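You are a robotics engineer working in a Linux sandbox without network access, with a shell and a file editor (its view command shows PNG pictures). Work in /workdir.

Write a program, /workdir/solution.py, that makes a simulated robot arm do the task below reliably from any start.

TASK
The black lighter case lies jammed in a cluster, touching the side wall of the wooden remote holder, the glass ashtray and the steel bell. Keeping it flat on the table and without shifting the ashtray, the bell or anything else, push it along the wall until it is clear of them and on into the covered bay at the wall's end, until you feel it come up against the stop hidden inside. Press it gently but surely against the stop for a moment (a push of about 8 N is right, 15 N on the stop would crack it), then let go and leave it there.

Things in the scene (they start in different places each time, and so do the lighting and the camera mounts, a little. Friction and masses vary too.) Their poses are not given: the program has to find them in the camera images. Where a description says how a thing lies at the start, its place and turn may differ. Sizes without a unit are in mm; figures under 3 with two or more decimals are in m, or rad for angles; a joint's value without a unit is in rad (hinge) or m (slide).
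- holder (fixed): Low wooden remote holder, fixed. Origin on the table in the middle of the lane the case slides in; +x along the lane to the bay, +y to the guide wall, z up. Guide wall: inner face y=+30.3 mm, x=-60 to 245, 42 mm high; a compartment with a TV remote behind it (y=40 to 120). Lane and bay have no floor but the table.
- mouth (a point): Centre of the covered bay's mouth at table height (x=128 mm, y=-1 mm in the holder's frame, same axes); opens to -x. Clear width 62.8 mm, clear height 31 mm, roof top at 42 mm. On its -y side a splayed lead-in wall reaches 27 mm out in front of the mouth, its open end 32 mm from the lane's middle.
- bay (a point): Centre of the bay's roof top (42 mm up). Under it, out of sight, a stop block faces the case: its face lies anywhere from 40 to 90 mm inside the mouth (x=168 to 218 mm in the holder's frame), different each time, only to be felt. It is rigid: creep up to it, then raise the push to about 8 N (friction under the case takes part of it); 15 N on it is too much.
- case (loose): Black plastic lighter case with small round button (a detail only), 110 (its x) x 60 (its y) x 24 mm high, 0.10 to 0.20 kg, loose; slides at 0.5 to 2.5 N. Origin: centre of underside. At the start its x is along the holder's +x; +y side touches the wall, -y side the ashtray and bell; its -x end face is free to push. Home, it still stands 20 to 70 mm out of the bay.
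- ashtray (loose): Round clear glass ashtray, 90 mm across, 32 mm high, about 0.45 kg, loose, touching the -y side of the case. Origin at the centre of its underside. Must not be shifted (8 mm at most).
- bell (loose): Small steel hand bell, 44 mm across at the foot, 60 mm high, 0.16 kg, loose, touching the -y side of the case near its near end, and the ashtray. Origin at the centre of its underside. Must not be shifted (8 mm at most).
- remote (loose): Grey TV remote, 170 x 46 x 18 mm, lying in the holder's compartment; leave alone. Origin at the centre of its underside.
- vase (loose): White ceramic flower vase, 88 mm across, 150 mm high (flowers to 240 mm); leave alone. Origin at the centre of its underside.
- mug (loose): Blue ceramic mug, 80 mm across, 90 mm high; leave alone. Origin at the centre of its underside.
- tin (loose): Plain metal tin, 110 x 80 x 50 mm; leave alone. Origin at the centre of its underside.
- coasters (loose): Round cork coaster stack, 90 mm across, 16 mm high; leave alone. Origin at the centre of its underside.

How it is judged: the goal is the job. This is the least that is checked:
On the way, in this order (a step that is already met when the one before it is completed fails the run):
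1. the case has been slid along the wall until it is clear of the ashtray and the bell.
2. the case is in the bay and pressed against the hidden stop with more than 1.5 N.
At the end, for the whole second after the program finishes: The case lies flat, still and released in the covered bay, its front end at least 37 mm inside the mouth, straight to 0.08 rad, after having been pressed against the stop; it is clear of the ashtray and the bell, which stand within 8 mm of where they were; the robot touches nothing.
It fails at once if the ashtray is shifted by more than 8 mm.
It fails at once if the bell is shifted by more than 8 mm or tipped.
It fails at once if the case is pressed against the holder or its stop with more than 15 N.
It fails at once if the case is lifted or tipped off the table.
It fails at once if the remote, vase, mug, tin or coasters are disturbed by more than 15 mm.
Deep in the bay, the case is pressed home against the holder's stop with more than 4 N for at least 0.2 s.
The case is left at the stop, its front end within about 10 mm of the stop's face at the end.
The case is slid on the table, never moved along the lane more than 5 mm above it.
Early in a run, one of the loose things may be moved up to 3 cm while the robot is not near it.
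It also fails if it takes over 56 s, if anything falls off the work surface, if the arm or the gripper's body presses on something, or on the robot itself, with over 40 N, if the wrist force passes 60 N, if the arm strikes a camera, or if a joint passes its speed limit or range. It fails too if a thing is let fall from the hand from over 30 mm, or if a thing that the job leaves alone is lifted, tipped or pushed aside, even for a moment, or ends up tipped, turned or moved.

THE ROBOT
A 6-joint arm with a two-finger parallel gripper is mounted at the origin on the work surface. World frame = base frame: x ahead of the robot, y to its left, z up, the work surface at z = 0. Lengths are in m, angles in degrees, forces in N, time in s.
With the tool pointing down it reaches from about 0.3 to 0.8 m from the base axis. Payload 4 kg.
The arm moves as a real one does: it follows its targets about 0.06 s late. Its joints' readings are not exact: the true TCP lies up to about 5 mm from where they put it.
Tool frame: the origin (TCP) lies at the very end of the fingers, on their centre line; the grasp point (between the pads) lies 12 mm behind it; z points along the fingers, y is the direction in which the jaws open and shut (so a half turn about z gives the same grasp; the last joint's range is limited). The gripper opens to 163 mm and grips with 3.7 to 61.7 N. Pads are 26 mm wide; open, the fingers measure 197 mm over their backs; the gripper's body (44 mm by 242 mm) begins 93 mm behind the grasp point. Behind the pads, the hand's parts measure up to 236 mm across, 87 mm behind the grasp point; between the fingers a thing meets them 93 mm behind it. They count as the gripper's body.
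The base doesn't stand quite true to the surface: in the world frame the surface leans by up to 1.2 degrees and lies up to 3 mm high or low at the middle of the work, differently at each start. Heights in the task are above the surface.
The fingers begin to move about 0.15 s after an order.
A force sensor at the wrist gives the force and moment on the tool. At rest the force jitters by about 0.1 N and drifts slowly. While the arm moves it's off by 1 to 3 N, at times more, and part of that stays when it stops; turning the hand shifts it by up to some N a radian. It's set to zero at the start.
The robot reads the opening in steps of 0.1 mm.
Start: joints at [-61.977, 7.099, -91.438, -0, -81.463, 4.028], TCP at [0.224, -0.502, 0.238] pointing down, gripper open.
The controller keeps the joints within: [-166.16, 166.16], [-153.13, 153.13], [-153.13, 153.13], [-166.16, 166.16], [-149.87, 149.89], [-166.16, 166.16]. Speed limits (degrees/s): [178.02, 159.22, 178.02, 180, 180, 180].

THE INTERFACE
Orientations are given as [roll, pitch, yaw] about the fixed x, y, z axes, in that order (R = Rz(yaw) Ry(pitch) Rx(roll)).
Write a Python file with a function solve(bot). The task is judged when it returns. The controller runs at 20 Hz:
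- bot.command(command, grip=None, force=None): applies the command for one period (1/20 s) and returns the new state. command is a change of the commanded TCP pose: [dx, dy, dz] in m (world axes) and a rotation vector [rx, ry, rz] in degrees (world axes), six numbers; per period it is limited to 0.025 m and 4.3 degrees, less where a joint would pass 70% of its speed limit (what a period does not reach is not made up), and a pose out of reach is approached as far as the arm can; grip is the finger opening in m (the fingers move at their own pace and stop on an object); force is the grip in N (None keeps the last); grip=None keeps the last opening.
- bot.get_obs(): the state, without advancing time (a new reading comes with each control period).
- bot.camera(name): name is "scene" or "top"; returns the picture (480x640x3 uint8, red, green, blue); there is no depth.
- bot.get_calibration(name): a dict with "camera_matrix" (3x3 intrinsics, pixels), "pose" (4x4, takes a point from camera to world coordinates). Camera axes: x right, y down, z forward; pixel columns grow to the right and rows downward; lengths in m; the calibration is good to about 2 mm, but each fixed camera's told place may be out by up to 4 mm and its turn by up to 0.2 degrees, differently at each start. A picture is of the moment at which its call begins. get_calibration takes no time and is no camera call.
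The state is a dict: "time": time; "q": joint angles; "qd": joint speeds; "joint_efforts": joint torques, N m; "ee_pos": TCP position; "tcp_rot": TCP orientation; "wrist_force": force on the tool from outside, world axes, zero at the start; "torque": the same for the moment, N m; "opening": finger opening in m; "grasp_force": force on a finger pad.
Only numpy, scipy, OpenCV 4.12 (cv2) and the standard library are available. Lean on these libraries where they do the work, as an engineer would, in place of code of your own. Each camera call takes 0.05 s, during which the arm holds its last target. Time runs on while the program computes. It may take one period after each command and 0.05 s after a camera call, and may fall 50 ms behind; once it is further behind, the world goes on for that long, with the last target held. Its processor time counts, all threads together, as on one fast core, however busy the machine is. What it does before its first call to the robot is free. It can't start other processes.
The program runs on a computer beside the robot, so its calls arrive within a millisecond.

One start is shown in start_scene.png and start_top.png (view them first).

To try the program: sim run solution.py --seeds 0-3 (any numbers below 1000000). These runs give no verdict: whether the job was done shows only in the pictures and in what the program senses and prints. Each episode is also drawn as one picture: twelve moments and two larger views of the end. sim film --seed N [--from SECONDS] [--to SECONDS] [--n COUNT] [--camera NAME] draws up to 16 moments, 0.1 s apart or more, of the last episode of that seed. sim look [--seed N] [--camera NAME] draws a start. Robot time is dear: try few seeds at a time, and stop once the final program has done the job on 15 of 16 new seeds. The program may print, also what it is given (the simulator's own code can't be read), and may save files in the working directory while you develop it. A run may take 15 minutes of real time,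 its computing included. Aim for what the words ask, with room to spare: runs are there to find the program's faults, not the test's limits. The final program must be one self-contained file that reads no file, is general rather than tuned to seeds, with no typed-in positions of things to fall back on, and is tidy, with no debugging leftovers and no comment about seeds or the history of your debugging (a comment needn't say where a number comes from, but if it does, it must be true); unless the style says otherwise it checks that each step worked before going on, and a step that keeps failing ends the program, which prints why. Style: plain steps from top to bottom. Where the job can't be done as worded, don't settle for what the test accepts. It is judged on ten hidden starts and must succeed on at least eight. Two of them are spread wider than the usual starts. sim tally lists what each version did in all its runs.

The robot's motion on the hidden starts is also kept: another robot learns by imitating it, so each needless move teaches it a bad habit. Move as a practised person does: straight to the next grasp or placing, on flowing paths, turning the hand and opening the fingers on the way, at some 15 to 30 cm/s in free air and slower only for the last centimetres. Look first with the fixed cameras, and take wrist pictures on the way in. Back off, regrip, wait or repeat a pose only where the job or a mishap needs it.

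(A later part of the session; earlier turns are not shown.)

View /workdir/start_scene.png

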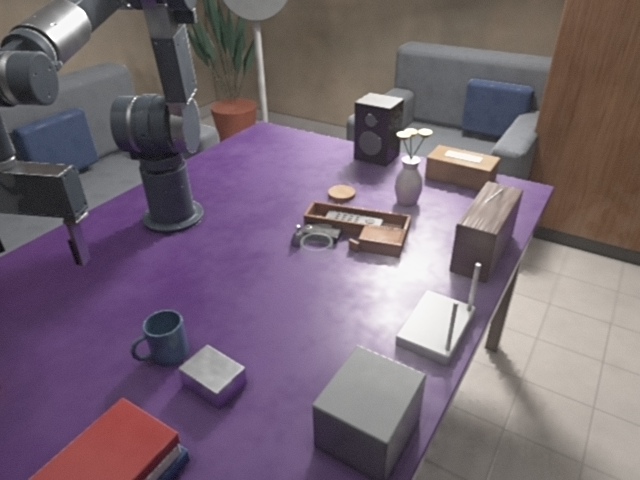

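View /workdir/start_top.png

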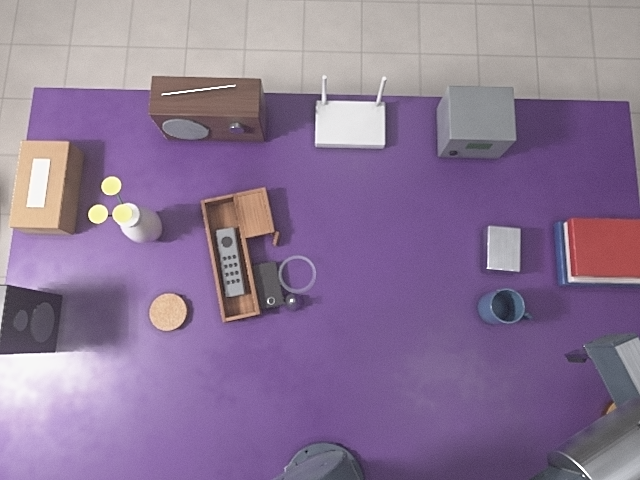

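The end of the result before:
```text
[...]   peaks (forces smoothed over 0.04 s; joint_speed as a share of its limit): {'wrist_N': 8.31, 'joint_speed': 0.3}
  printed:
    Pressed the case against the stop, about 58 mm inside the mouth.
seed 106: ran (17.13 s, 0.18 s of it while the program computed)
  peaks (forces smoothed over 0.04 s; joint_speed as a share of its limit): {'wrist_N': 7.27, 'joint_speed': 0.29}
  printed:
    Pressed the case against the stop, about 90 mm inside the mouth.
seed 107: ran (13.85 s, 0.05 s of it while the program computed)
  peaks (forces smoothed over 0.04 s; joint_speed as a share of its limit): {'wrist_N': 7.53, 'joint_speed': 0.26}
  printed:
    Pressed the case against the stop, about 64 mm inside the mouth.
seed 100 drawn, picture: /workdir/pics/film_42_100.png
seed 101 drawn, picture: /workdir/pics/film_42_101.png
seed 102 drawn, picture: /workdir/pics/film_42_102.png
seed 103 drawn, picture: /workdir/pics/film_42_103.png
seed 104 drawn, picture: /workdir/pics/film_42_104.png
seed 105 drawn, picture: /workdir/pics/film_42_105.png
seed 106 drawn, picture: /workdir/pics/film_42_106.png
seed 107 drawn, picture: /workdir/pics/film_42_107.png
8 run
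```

```bash
cd /workdir; sim run solution.py --seeds 108-115 | tee f2.log | grep -v -e printed: -e drawn
cat > cmp.py <<'E'
import cv2,numpy as np,glob,subprocess
T=[];Fl=[]
for s in range(100,116):
    a=cv2.imread(subprocess.check_output(['sim','look','--seed',str(s)],text=True).split()[-1])
    b=cv2.imread(glob.glob(f'pics/film_*_{s}.png')[-1])[675:,600:]
    a=cv2.resize(a,(600,450),interpolation=cv2.INTER_AREA)
    df=np.clip(128+2*(b.astype(int)-a),0,255).astype(np.uint8);Fl.append(cv2.resize(df,(480,360)))
    T.append(np.hstack([cv2.resize(x[170:330,190:370],None,fx=2.5,fy=2.5,interpolation=cv2.INTER_CUBIC) for x in (b,df)]))
for k in (0,1):cv2.imwrite(f'/tmp/e{k}.png',np.vstack([np.hstack(T[i:i+2]) for i in range(8*k,8*k+8,2)]))
cv2.imwrite('/tmp/e2.png',np.vstack([np.hstack(Fl[i:i+4]) for i in range(0,16,4)]))
E
python3 cmp.py
```

View /tmp/e0.png

View /tmp/e1.png

View /tmp/e2.png

```text
seed 108: ran (12.53 s, 0.13 s of it while the program computed)
  peaks (forces smoothed over 0.04 s; joint_speed as a share of its limit): {'wrist_N': 7.87, 'joint_speed': 0.31}
    Pressed the case against the stop, about 53 mm inside the mouth.
seed 109: ran (14.87 s, 0.07 s of it while the program computed)
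  peaks (forces smoothed over 0.04 s; joint_speed as a share of its limit): {'wrist_N': 7.7, 'joint_speed': 0.32}
    Pressed the case against the stop, about 70 mm inside the mouth.
seed 110: ran (12.95 s, 0.05 s of it while the program computed)
  peaks (forces smoothed over 0.04 s; joint_speed as a share of its limit): {'wrist_N': 9.61, 'joint_speed': 0.3}
    Pressed the case against the stop, about 55 mm inside the mouth.
seed 111: ran (15.47 s, 0.07 s of it while the program computed)
  peaks (forces smoothed over 0.04 s; joint_speed as a share of its limit): {'wrist_N': 7.3, 'joint_speed': 0.26}
    Pressed the case against the stop, about 80 mm inside the mouth.
seed 112: ran (11.2 s, 0.1 s of it while the program computed)
  peaks (forces smoothed over 0.04 s; joint_speed as a share of its limit): {'wrist_N': 7.94, 'joint_speed': 0.37}
    Pressed the case against the stop, about 43 mm inside the mouth.
seed 113: ran (13.27 s, 0.07 s of it while the program computed)
  peaks (forces smoothed over 0.04 s; joint_speed as a share of its limit): {'wrist_N': 7.66, 'joint_speed': 0.27}
    Pressed the case against the stop, about 61 mm inside the mouth.
seed 114: ran (14.05 s, 0.1 s of it while the program computed)
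  peaks (forces smoothed over 0.04 s; joint_speed as a share of its limit): {'wrist_N': 7.86, 'joint_speed': 0.23}
    Pressed the case against the stop, about 72 mm inside the mouth.
seed 115: ran (10.71 s, 0.16 s of it while the program computed)
  peaks (forces smoothed over 0.04 s; joint_speed as a share of its limit): {'wrist_N': 7.95, 'joint_speed': 0.25}
    Pressed the case against the stop, about 39 mm inside the mouth.
8 run
```

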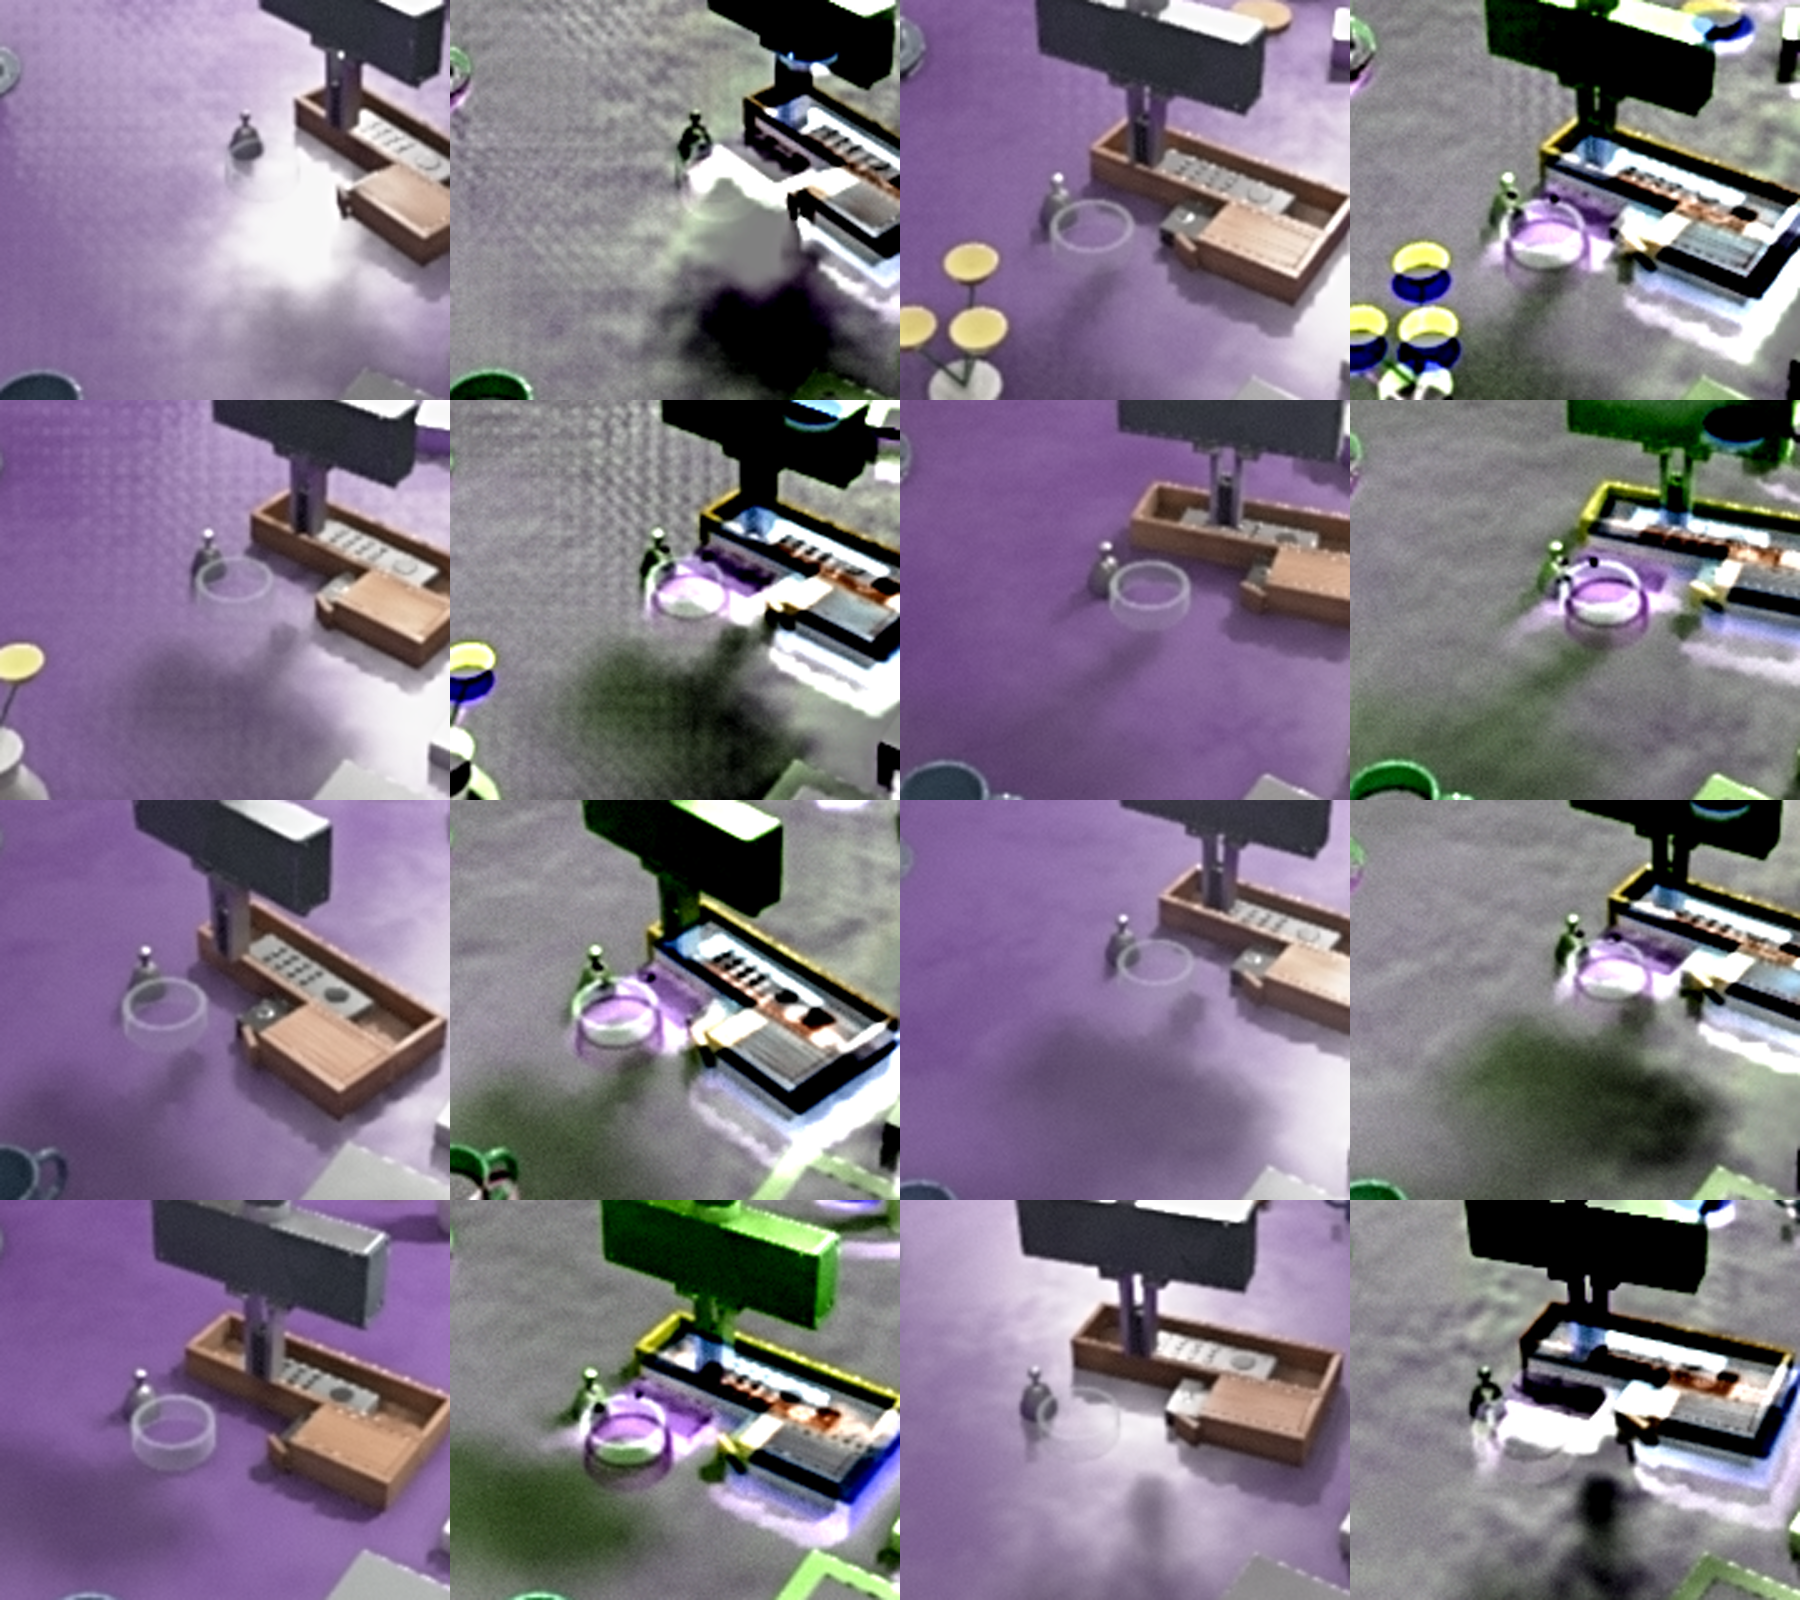

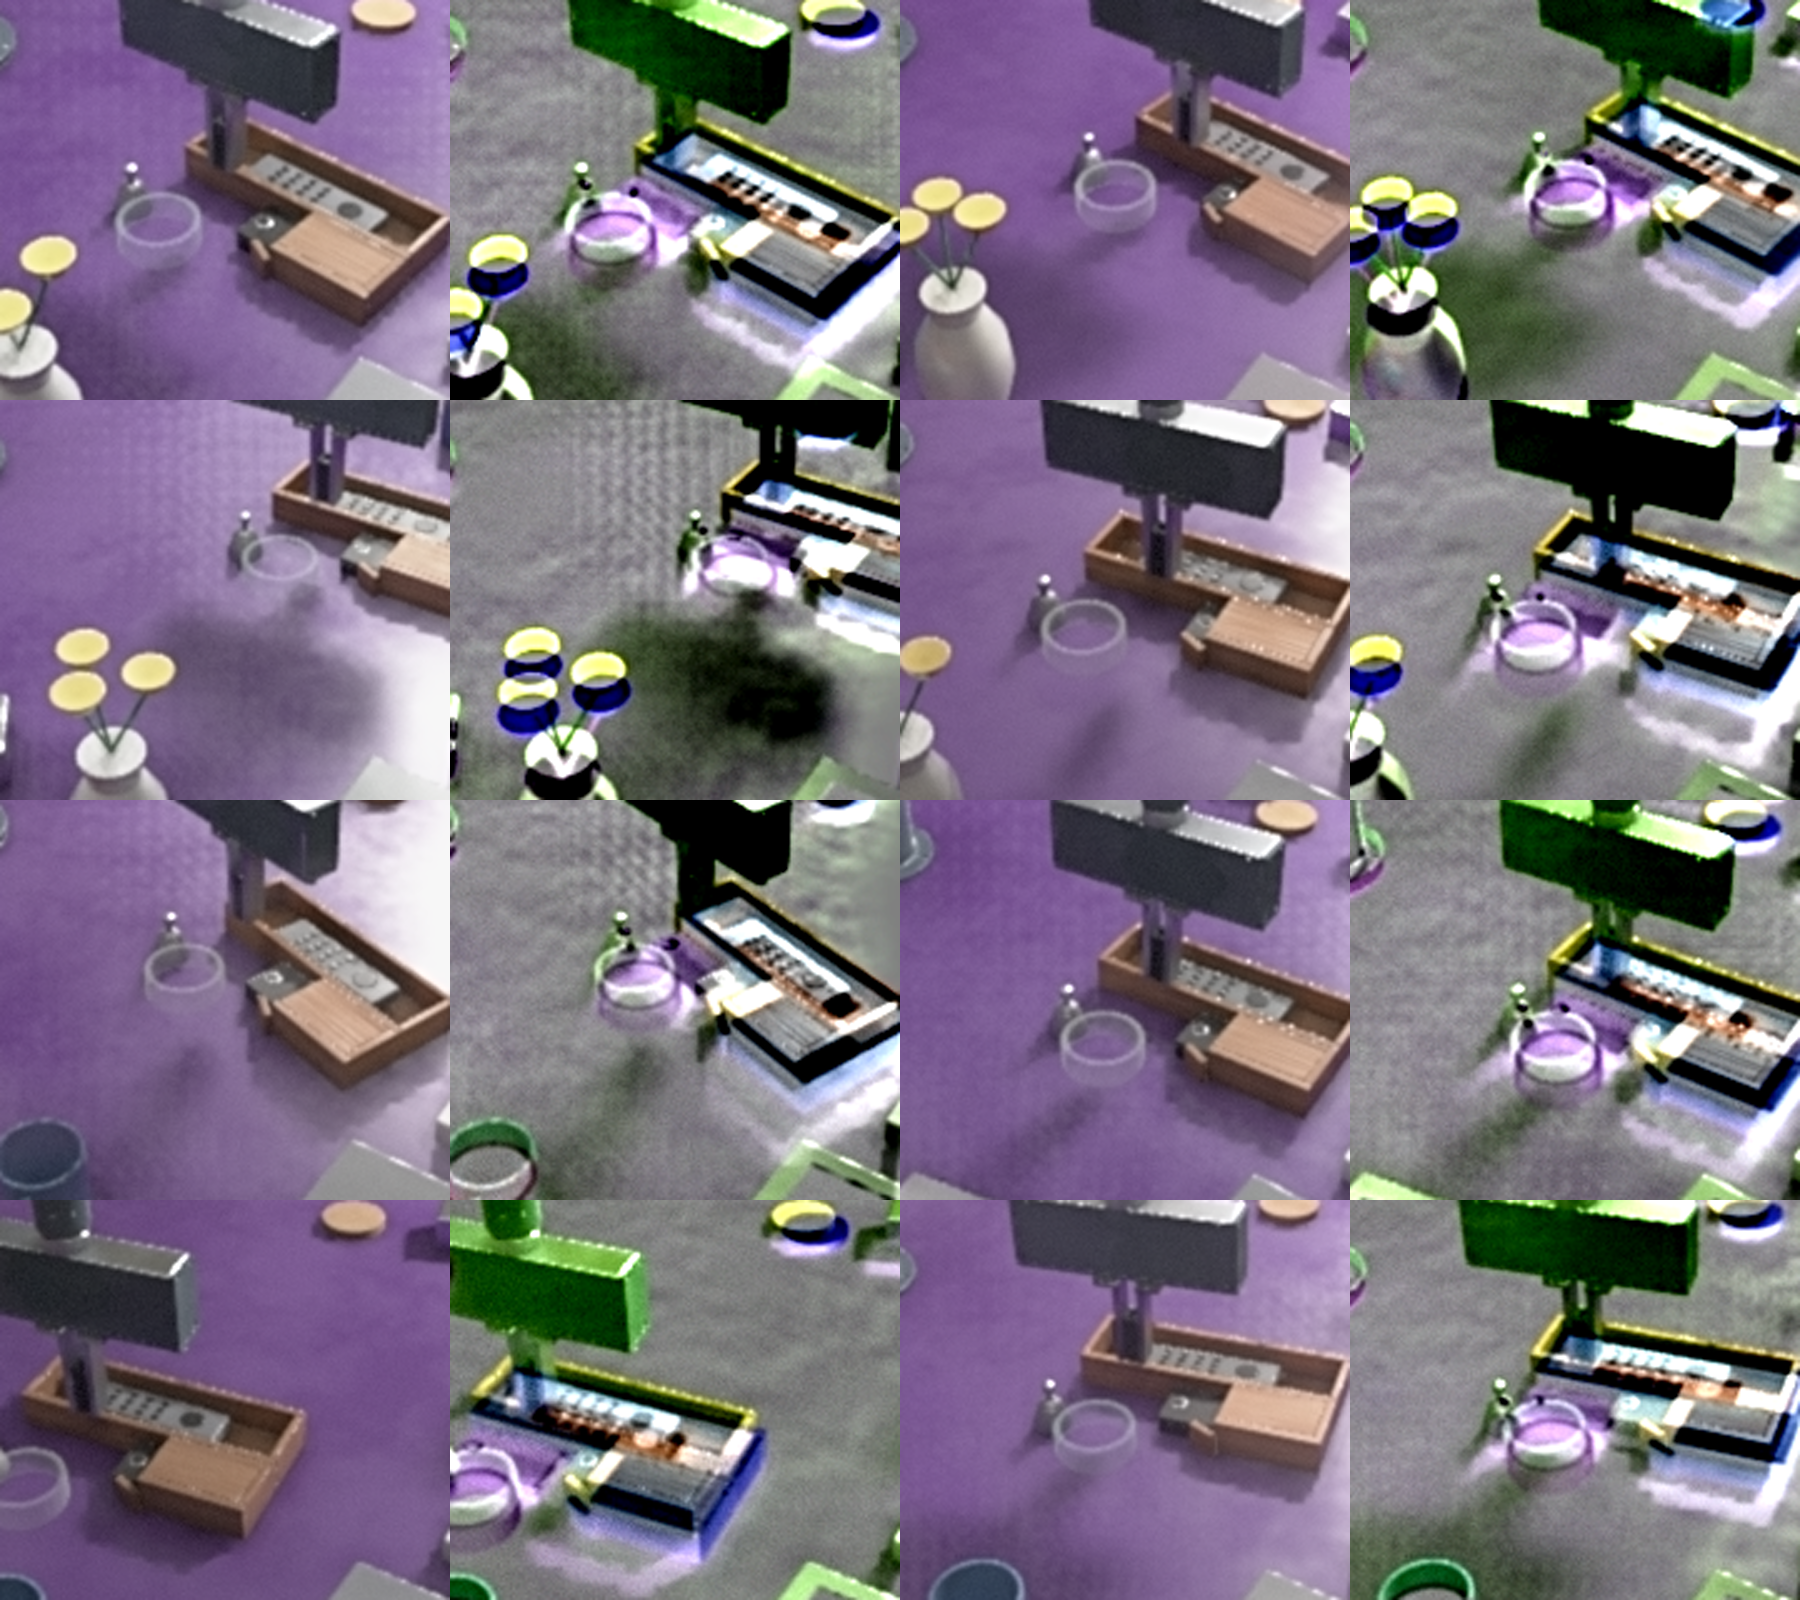

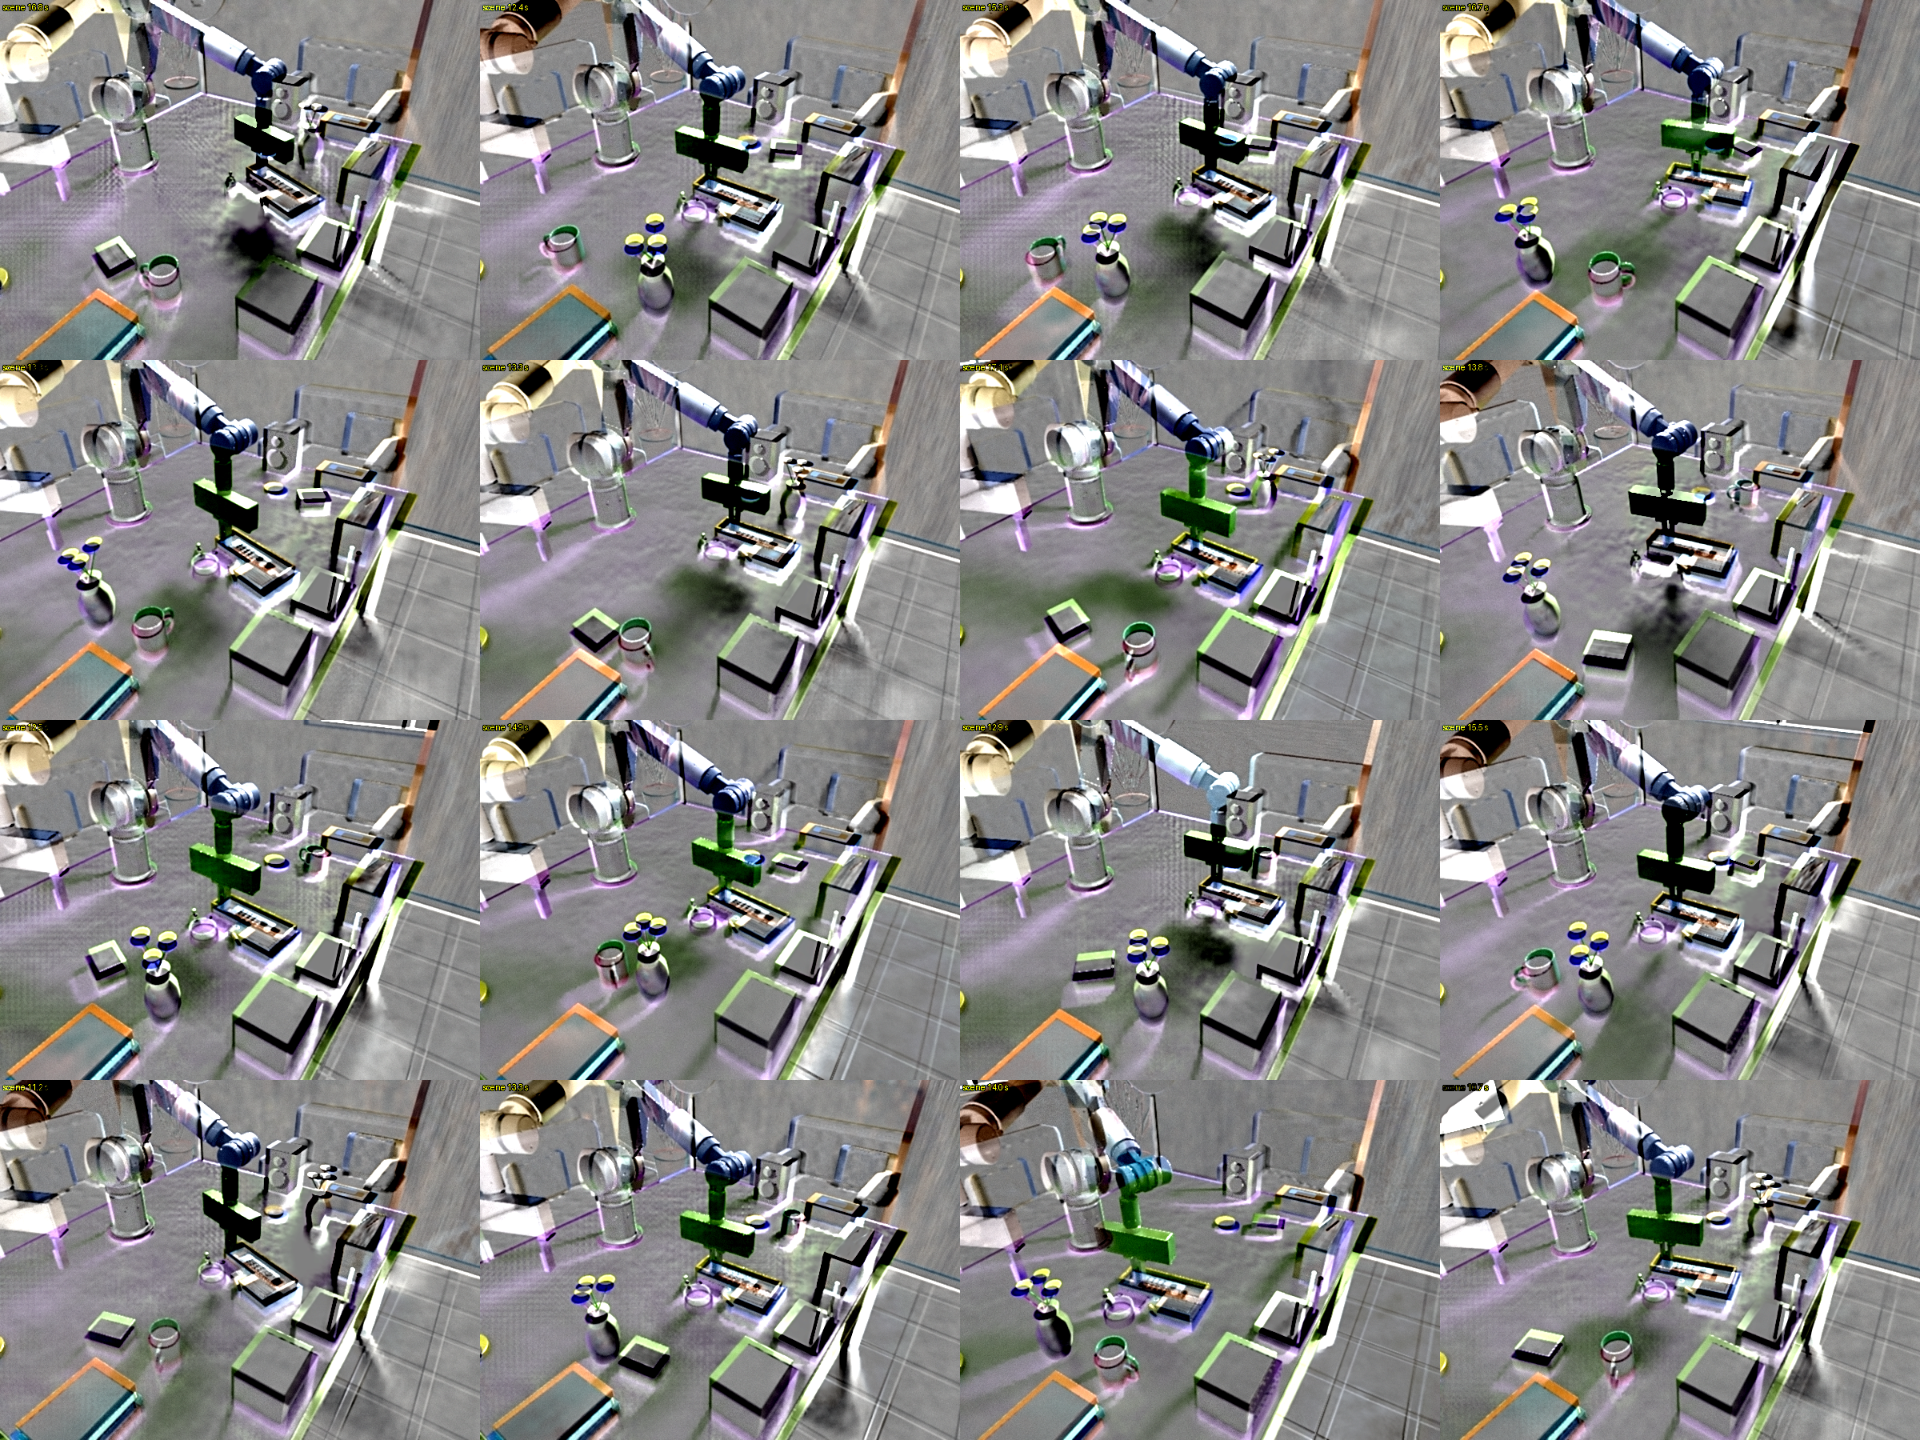

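```bash
cd /workdir; cat > cmp.py <<'E'
import cv2,numpy as np,glob,re
looks=sorted(glob.glob('pics/look_*.png'),key=lambda f:int(re.findall(r'\d+',f)[0]))[-16:]
T=[]
for s,l in zip(range(100,116),looks):
    a=cv2.resize(cv2.imread(l),(600,450),interpolation=cv2.INTER_AREA)
    b=cv2.imread(glob.glob(f'pics/film_*_{s}.png')[-1])[675:,600:]
    g=lambda x:cv2.cvtColor(x,cv2.COLOR_BGR2GRAY)
    sf=cv2.SIFT_create();ka,da=sf.detectAndCompute(g(a),None);kb,db=sf.detectAndCompute(g(b),None)
    m=cv2.BFMatcher(crossCheck=True).match(da,db)
    M,_=cv2.estimateAffinePartial2D(np.float32([ka[x.queryIdx].pt for x in m]),np.float32([kb[x.trainIdx].pt for x in m]),ransacReprojThreshold=1)
    df=np.clip(128+2*(b.astype(int)-cv2.warpAffine(a,M,(600,450))),0,255).astype(np.uint8)
    T.append(cv2.resize(df[100:420,70:430],None,fx=1.35,fy=1.35))
cv2.imwrite('/tmp/e2.png',np.vstack([np.hstack(T[i:i+4]) for i in range(0,16,4)]))
E
python3 cmp.py; sim tally; sed -n 28,50p solution.py; sed -n '/^class Hand/,$p' solution.py
```

View /tmp/e2.png

```text
version 1, grab.py: 16 runs, on seeds 0-15; peak wrist force 0 N, highest fall 0 mm, largest shift of a thing to be left alone 0 mm
version 2, grab2.py: 8 runs, on seeds 16-23; peak wrist force 0 N, highest fall 0 mm, largest shift of a thing to be left alone 0 mm
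version 3, logged.py: 2 runs, on seeds 0-1; peak wrist force 11 N, highest fall 0 mm, largest shift of a thing to be left alone 0 mm
version 4, logged.py: 2 runs, on seeds 2-3; peak wrist force 9 N, highest fall 0 mm, largest shift of a thing to be left alone 0 mm
version 5, logged.py: 6 runs, on seeds 4-9; peak wrist force 9 N, highest fall 0 mm, largest shift of a thing to be left alone 0 mm
version 6, solution.py as it stands: 16 runs, on seeds 100-115; peak wrist force 10 N, highest fall 0 mm, largest shift of a thing to be left alone 0 mm
               ((MOUTH_X, BAY_SIDE_Y), (MOUTH_X, WALL_Y), (-1, 0))]
INNER_EDGES = [((NEAR_X, BACK_Y - RIM), (FAR_X, BACK_Y - RIM), (0, -1)),
               ((NEAR_X + RIM, WALL_Y), (NEAR_X + RIM, BACK_Y), (1, 0))]

# Where the fingers go, in the holder's frame.
FINGER_BACK = 0.017          # from the TCP to the pushing face of the shut fingers
PUSH_Y, PUSH_Z = -0.002, 0.011
HAND_SKEW = np.radians(3)    # the finger's outer corner leads, which steers the case to the wall
BIAS = 0.001                 # the push drifts this far down and to the wall, to keep the case there
PLACE_ERROR = 0.012          # allowance for camera and arm errors along the lane
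BEND = 0.012                 # size of the rounded corners of the path
ARC_Z = 0.30                 # draws the way in up over the flowers
SECOND_LOOK_AT = 0.20        # nearer to the case than this, the arm may hide it from above

TRAVEL_SPEED, SLIDE_SPEED, CREEP_SPEED, PRESS_SPEED = 0.28, 0.055, 0.008, 0.0025

SLIDING_FORCE = (0.5, 2.5)
BUMP_FORCE = 8.0             # something is in the way
TOUCH_FORCE = 1.8            # a rise of the push that marks the stop
PRESS_FORCE, PRESS_TIME = 8.0, 0.6


class Failure(Exception):
class Hand:
    """Commands the shut hand to points given in the holder's frame and logs the force on it."""

    def __init__(self, bot, holder):
        self.bot, self.holder = bot, holder
        self.state = bot.get_obs()
        self.pos = holder.to_local(self.state["ee_pos"])
        self.rot = Rotation.from_euler("xyz", self.state["tcp_rot"], degrees=True)
        self.forces = []

    def step(self, pos, rot=None):
        rot = self.rot if rot is None else rot
        move = self.holder.rot @ (pos - self.pos)
        turn = (rot * self.rot.inv()).as_rotvec(degrees=True)
        self.state = self.bot.command([*move, *turn], grip=0.0, force=40.0)
        self.pos, self.rot = np.array(pos), rot
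        self.forces.append(self.state["wrist_force"] @ self.holder.rot)

    def advance(self, speed, rise=0.0):
        self.step(self.pos + np.array([speed, 0, rise]) * PERIOD)

    def usual_force(self, periods, skip=0):
        """Median force over some periods, leaving out the latest `skip`."""
        return np.median(self.forces[-periods - skip:][:periods], axis=0)

    def push_and_load(self, reference):
        """Force along the lane and force down to the table, over a reference reading."""
        x, _, z = self.forces[-1] - reference
        return -x, z

    @property
    def actual(self):
        return self.holder.to_local(self.state["ee_pos"])


def bezier(*controls):
    return BPoly(np.array(controls)[:, None], [0, 1])(np.linspace(0, 1, 120))


def paced(points, limits, accel, first=0.0, last=0.0):
    """Points one period apart along a polyline, within speed limits and an acceleration."""
    s = np.append(0, np.cumsum(np.linalg.norm(np.diff(points, axis=0), axis=1)))
    v = np.full(len(s), limits)
    v[0], v[-1] = first, last
    v = np.sqrt((v ** 2 + 2 * accel * np.abs(s[:, None] - s)).min(axis=1))
    t = np.append(0, np.cumsum(2 * np.diff(s) / (v[1:] + v[:-1])))
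    ticks = np.linspace(0, t[-1], int(np.ceil(t[-1] / PERIOD)) + 1)[1:]
    return np.column_stack([np.interp(ticks, t, axis) for axis in points.T])


def ease(fraction):
    f = min(fraction, 1.0)
    return f * f * (3 - 2 * f)


def come_down_behind_case(bot, hand, rear_x, contrast):
    """One arc to just behind the case, shutting and turning the hand and looking again on the way.

    It ends moving along the lane. Returns the force reading of the free hand.
    """
    corner = np.array([rear_x - FINGER_BACK - PLACE_ERROR - BEND, PUSH_Y, PUSH_Z])
    above, ahead = corner + [0, 0, BEND], corner + [BEND, 0, 0]
    midway = 0.5 * (hand.pos + corner)
    curve = np.vstack([bezier(hand.pos, [*midway[:2], ARC_Z], [*corner[:2], ARC_Z], above),
                       bezier(above, corner, ahead)[1:]])
    limits = np.interp(curve[:, 2], [0.025, 0.11], [SLIDE_SPEED, TRAVEL_SPEED])
    path = paced(curve, limits, 0.6, last=SLIDE_SPEED)

    start_rot, holder_rot = hand.rot, Rotation.from_matrix(hand.holder.rot)
    goals = [holder_rot * Rotation.from_euler("xz", [np.pi, HAND_SKEW + side])
             for side in (-np.pi / 2, np.pi / 2)]
    turn = min(((goal * start_rot.inv()).as_rotvec() for goal in goals), key=np.linalg.norm)

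    look = np.argmax(np.linalg.norm((path - corner)[:, :2], axis=1) < SECOND_LOOK_AT)
    moved = 0.0
    for i, point in enumerate(path):
        if i == look:
            new_x, new_contrast = find_case(View(bot, "top"), hand.holder)
            if new_contrast > 0.7 * contrast:  # otherwise the arm is in the way
                moved = new_x - rear_x
        shift = moved * ease((i + 1 - look) * PERIOD / 0.7)
        turned = ease((i + 1) / (0.65 * len(path)))
        hand.step(point + [shift, 0, 0], Rotation.from_rotvec(turn * turned) * start_rot)
        if point[2] < 0.08:
            if hand.state["opening"] > 0.005:
                raise Failure("the fingers did not shut")
            if np.linalg.norm(hand.forces[-1] - hand.usual_force(10, skip=2)) > BUMP_FORCE:
                raise Failure("the fingers met something on the way down")
    if np.linalg.norm(hand.actual - hand.pos) > 0.010:
        raise Failure("the arm did not reach the place behind the case")
    return hand.usual_force(9)


def slide_into_bay(hand, free):
    """Push the case along the wall until its front is just short of the nearest possible stop."""
    end_x = STOP_MIN_X - PLACE_ERROR - CASE_L - FINGER_BACK
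    line = np.linspace(hand.pos, [end_x, PUSH_Y + BIAS, PUSH_Z - BIAS], 200)
    for point in paced(line, SLIDE_SPEED, 0.15, first=SLIDE_SPEED, last=CREEP_SPEED):
        hand.step(point)
        if np.linalg.norm((hand.forces[-1] - free)[:2]) > BUMP_FORCE:
            raise Failure("the case jammed on its way into the bay")


def creep_to_stop(hand):
    """Creep on until the push rises. Returns the force reading while the case still slid."""
    end_x = STOP_MAX_X + PLACE_ERROR - CASE_L - FINGER_BACK
    while hand.pos[0] < end_x:
        sliding = hand.usual_force(15, skip=3)
        if hand.push_and_load(sliding)[0] > TOUCH_FORCE:
            return sliding
        hand.advance(CREEP_SPEED)
    raise Failure("no stop was felt in the bay")


def press(hand, free, sliding):
    """Raise the push to PRESS_FORCE and hold it. False if the case gives way: not the stop yet.

    The arm flexes downward as it presses; rising a hair keeps that load off the table, where
    its friction would take the push away from the stop.
    """
    friction = np.clip(free[0] - sliding[0], *SLIDING_FORCE)
    touch_x, highest_z, held = hand.actual[0], hand.pos[2] + 0.0012, 0
    for _ in range(2):
        hand.advance(0.0)  # the lagging arm is still building up force
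    for _ in range(round(4.0 / PERIOD)):
        push, load = hand.push_and_load(sliding)
        lacking = PRESS_FORCE - friction - push
        held = held + 1 if abs(lacking) < 1.0 else 0
        if held * PERIOD >= PRESS_TIME:
            return True
        if hand.actual[0] - touch_x > 0.002:
            return False
        rise = 0.0005 * max(load - 1.0, 0) if hand.pos[2] < highest_z else 0.0
        hand.advance(np.clip(0.0009 * lacking, -PRESS_SPEED, PRESS_SPEED), rise)
    raise Failure("the push on the stop did not settle")


def withdraw(hand):
    """Back off the case and rise out of the lane in one curve."""
    back = hand.pos - [1.5 * BEND, 0, 0]
    for point in paced(bezier(hand.pos, back, back, back + [0, 0, 0.07]), 0.15, 0.4):
        hand.step(point)


def solve(bot):
    hand = None
    try:
        # 1. Find the holder and the case.
        top, scene = View(bot, "top"), View(bot, "scene")
        holder = find_holder(top, scene)
        rear_x, contrast = find_case(top, holder)
        if contrast < 0.02:
            raise Failure("the case is not to be seen in the lane")

        # 2. Bring the shut fingers down behind the case.
        hand = Hand(bot, holder)
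        free = come_down_behind_case(bot, hand, rear_x, contrast)

        # 3. Slide it past the bell and the ashtray into the bay.
        slide_into_bay(hand, free)

        # 4. Feel for the stop and press the case against it.
        for _ in range(6):
            sliding = creep_to_stop(hand)
            if press(hand, free, sliding):
                break
        else:
            raise Failure("the case keeps catching without reaching a firm stop")
        depth = hand.actual[0] + FINGER_BACK + CASE_L - MOUTH_X
        print(f"Pressed the case against the stop, about {1000 * depth:.0f} mm inside the mouth.")
    except Failure as reason:
        print(f"Stopped: {reason}.")

    # 5. Let go and leave the lane.
    if hand is not None:
        withdraw(hand)
```

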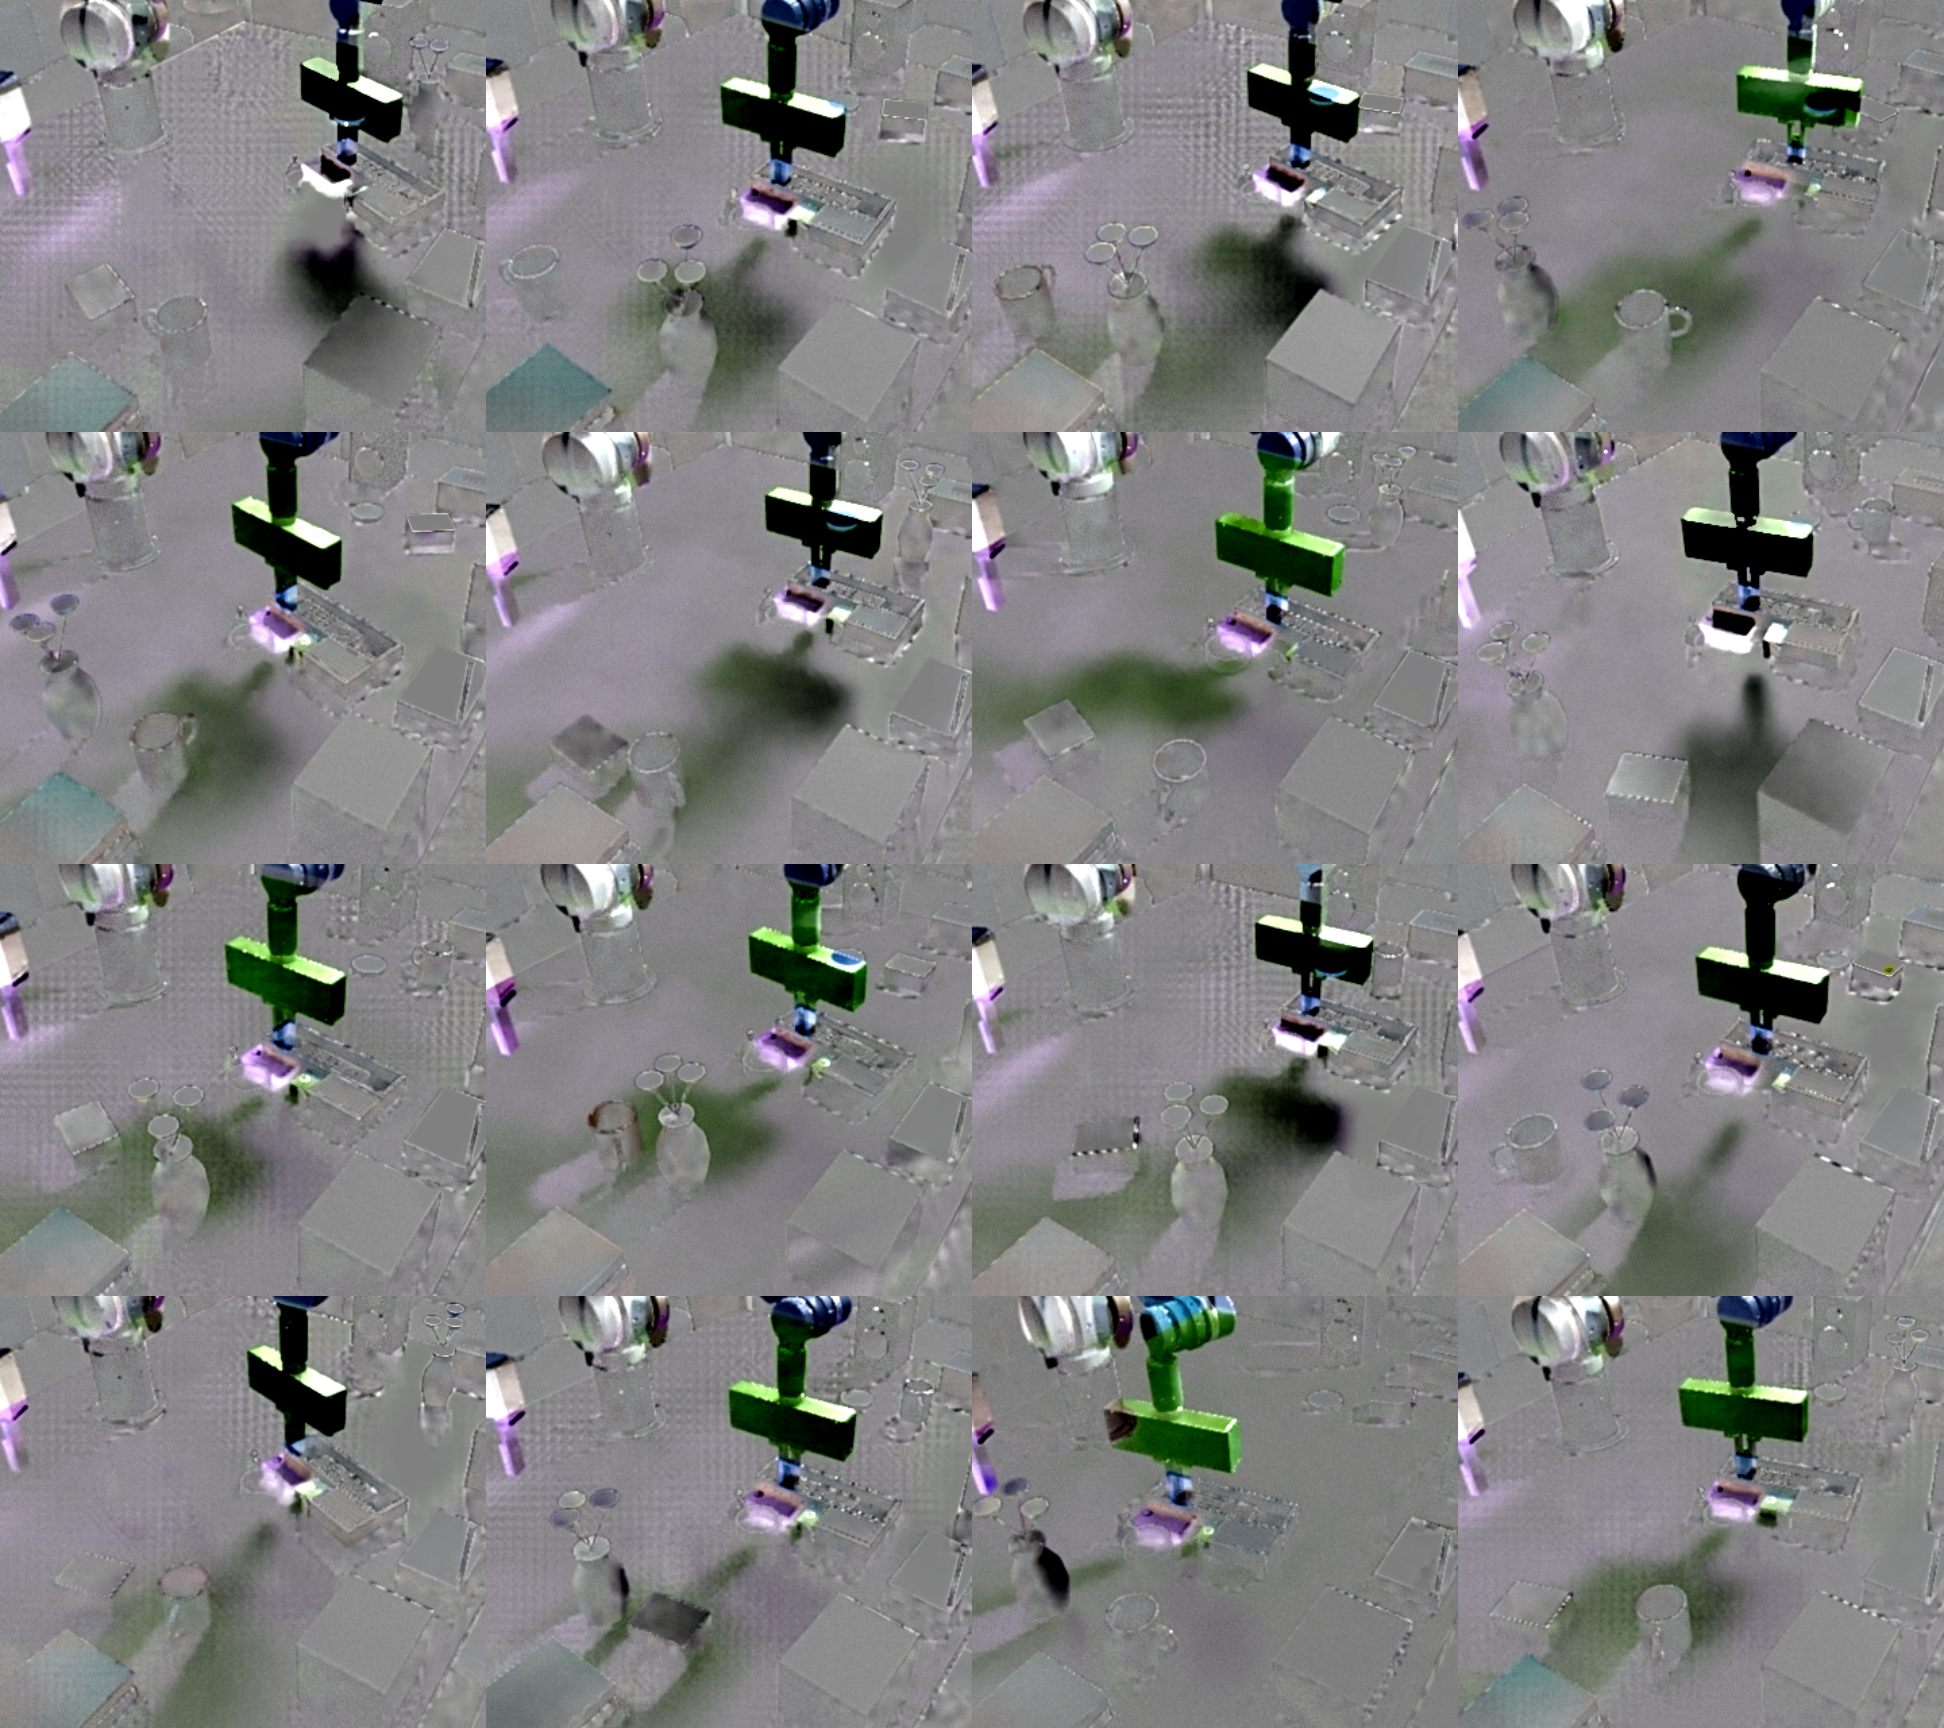

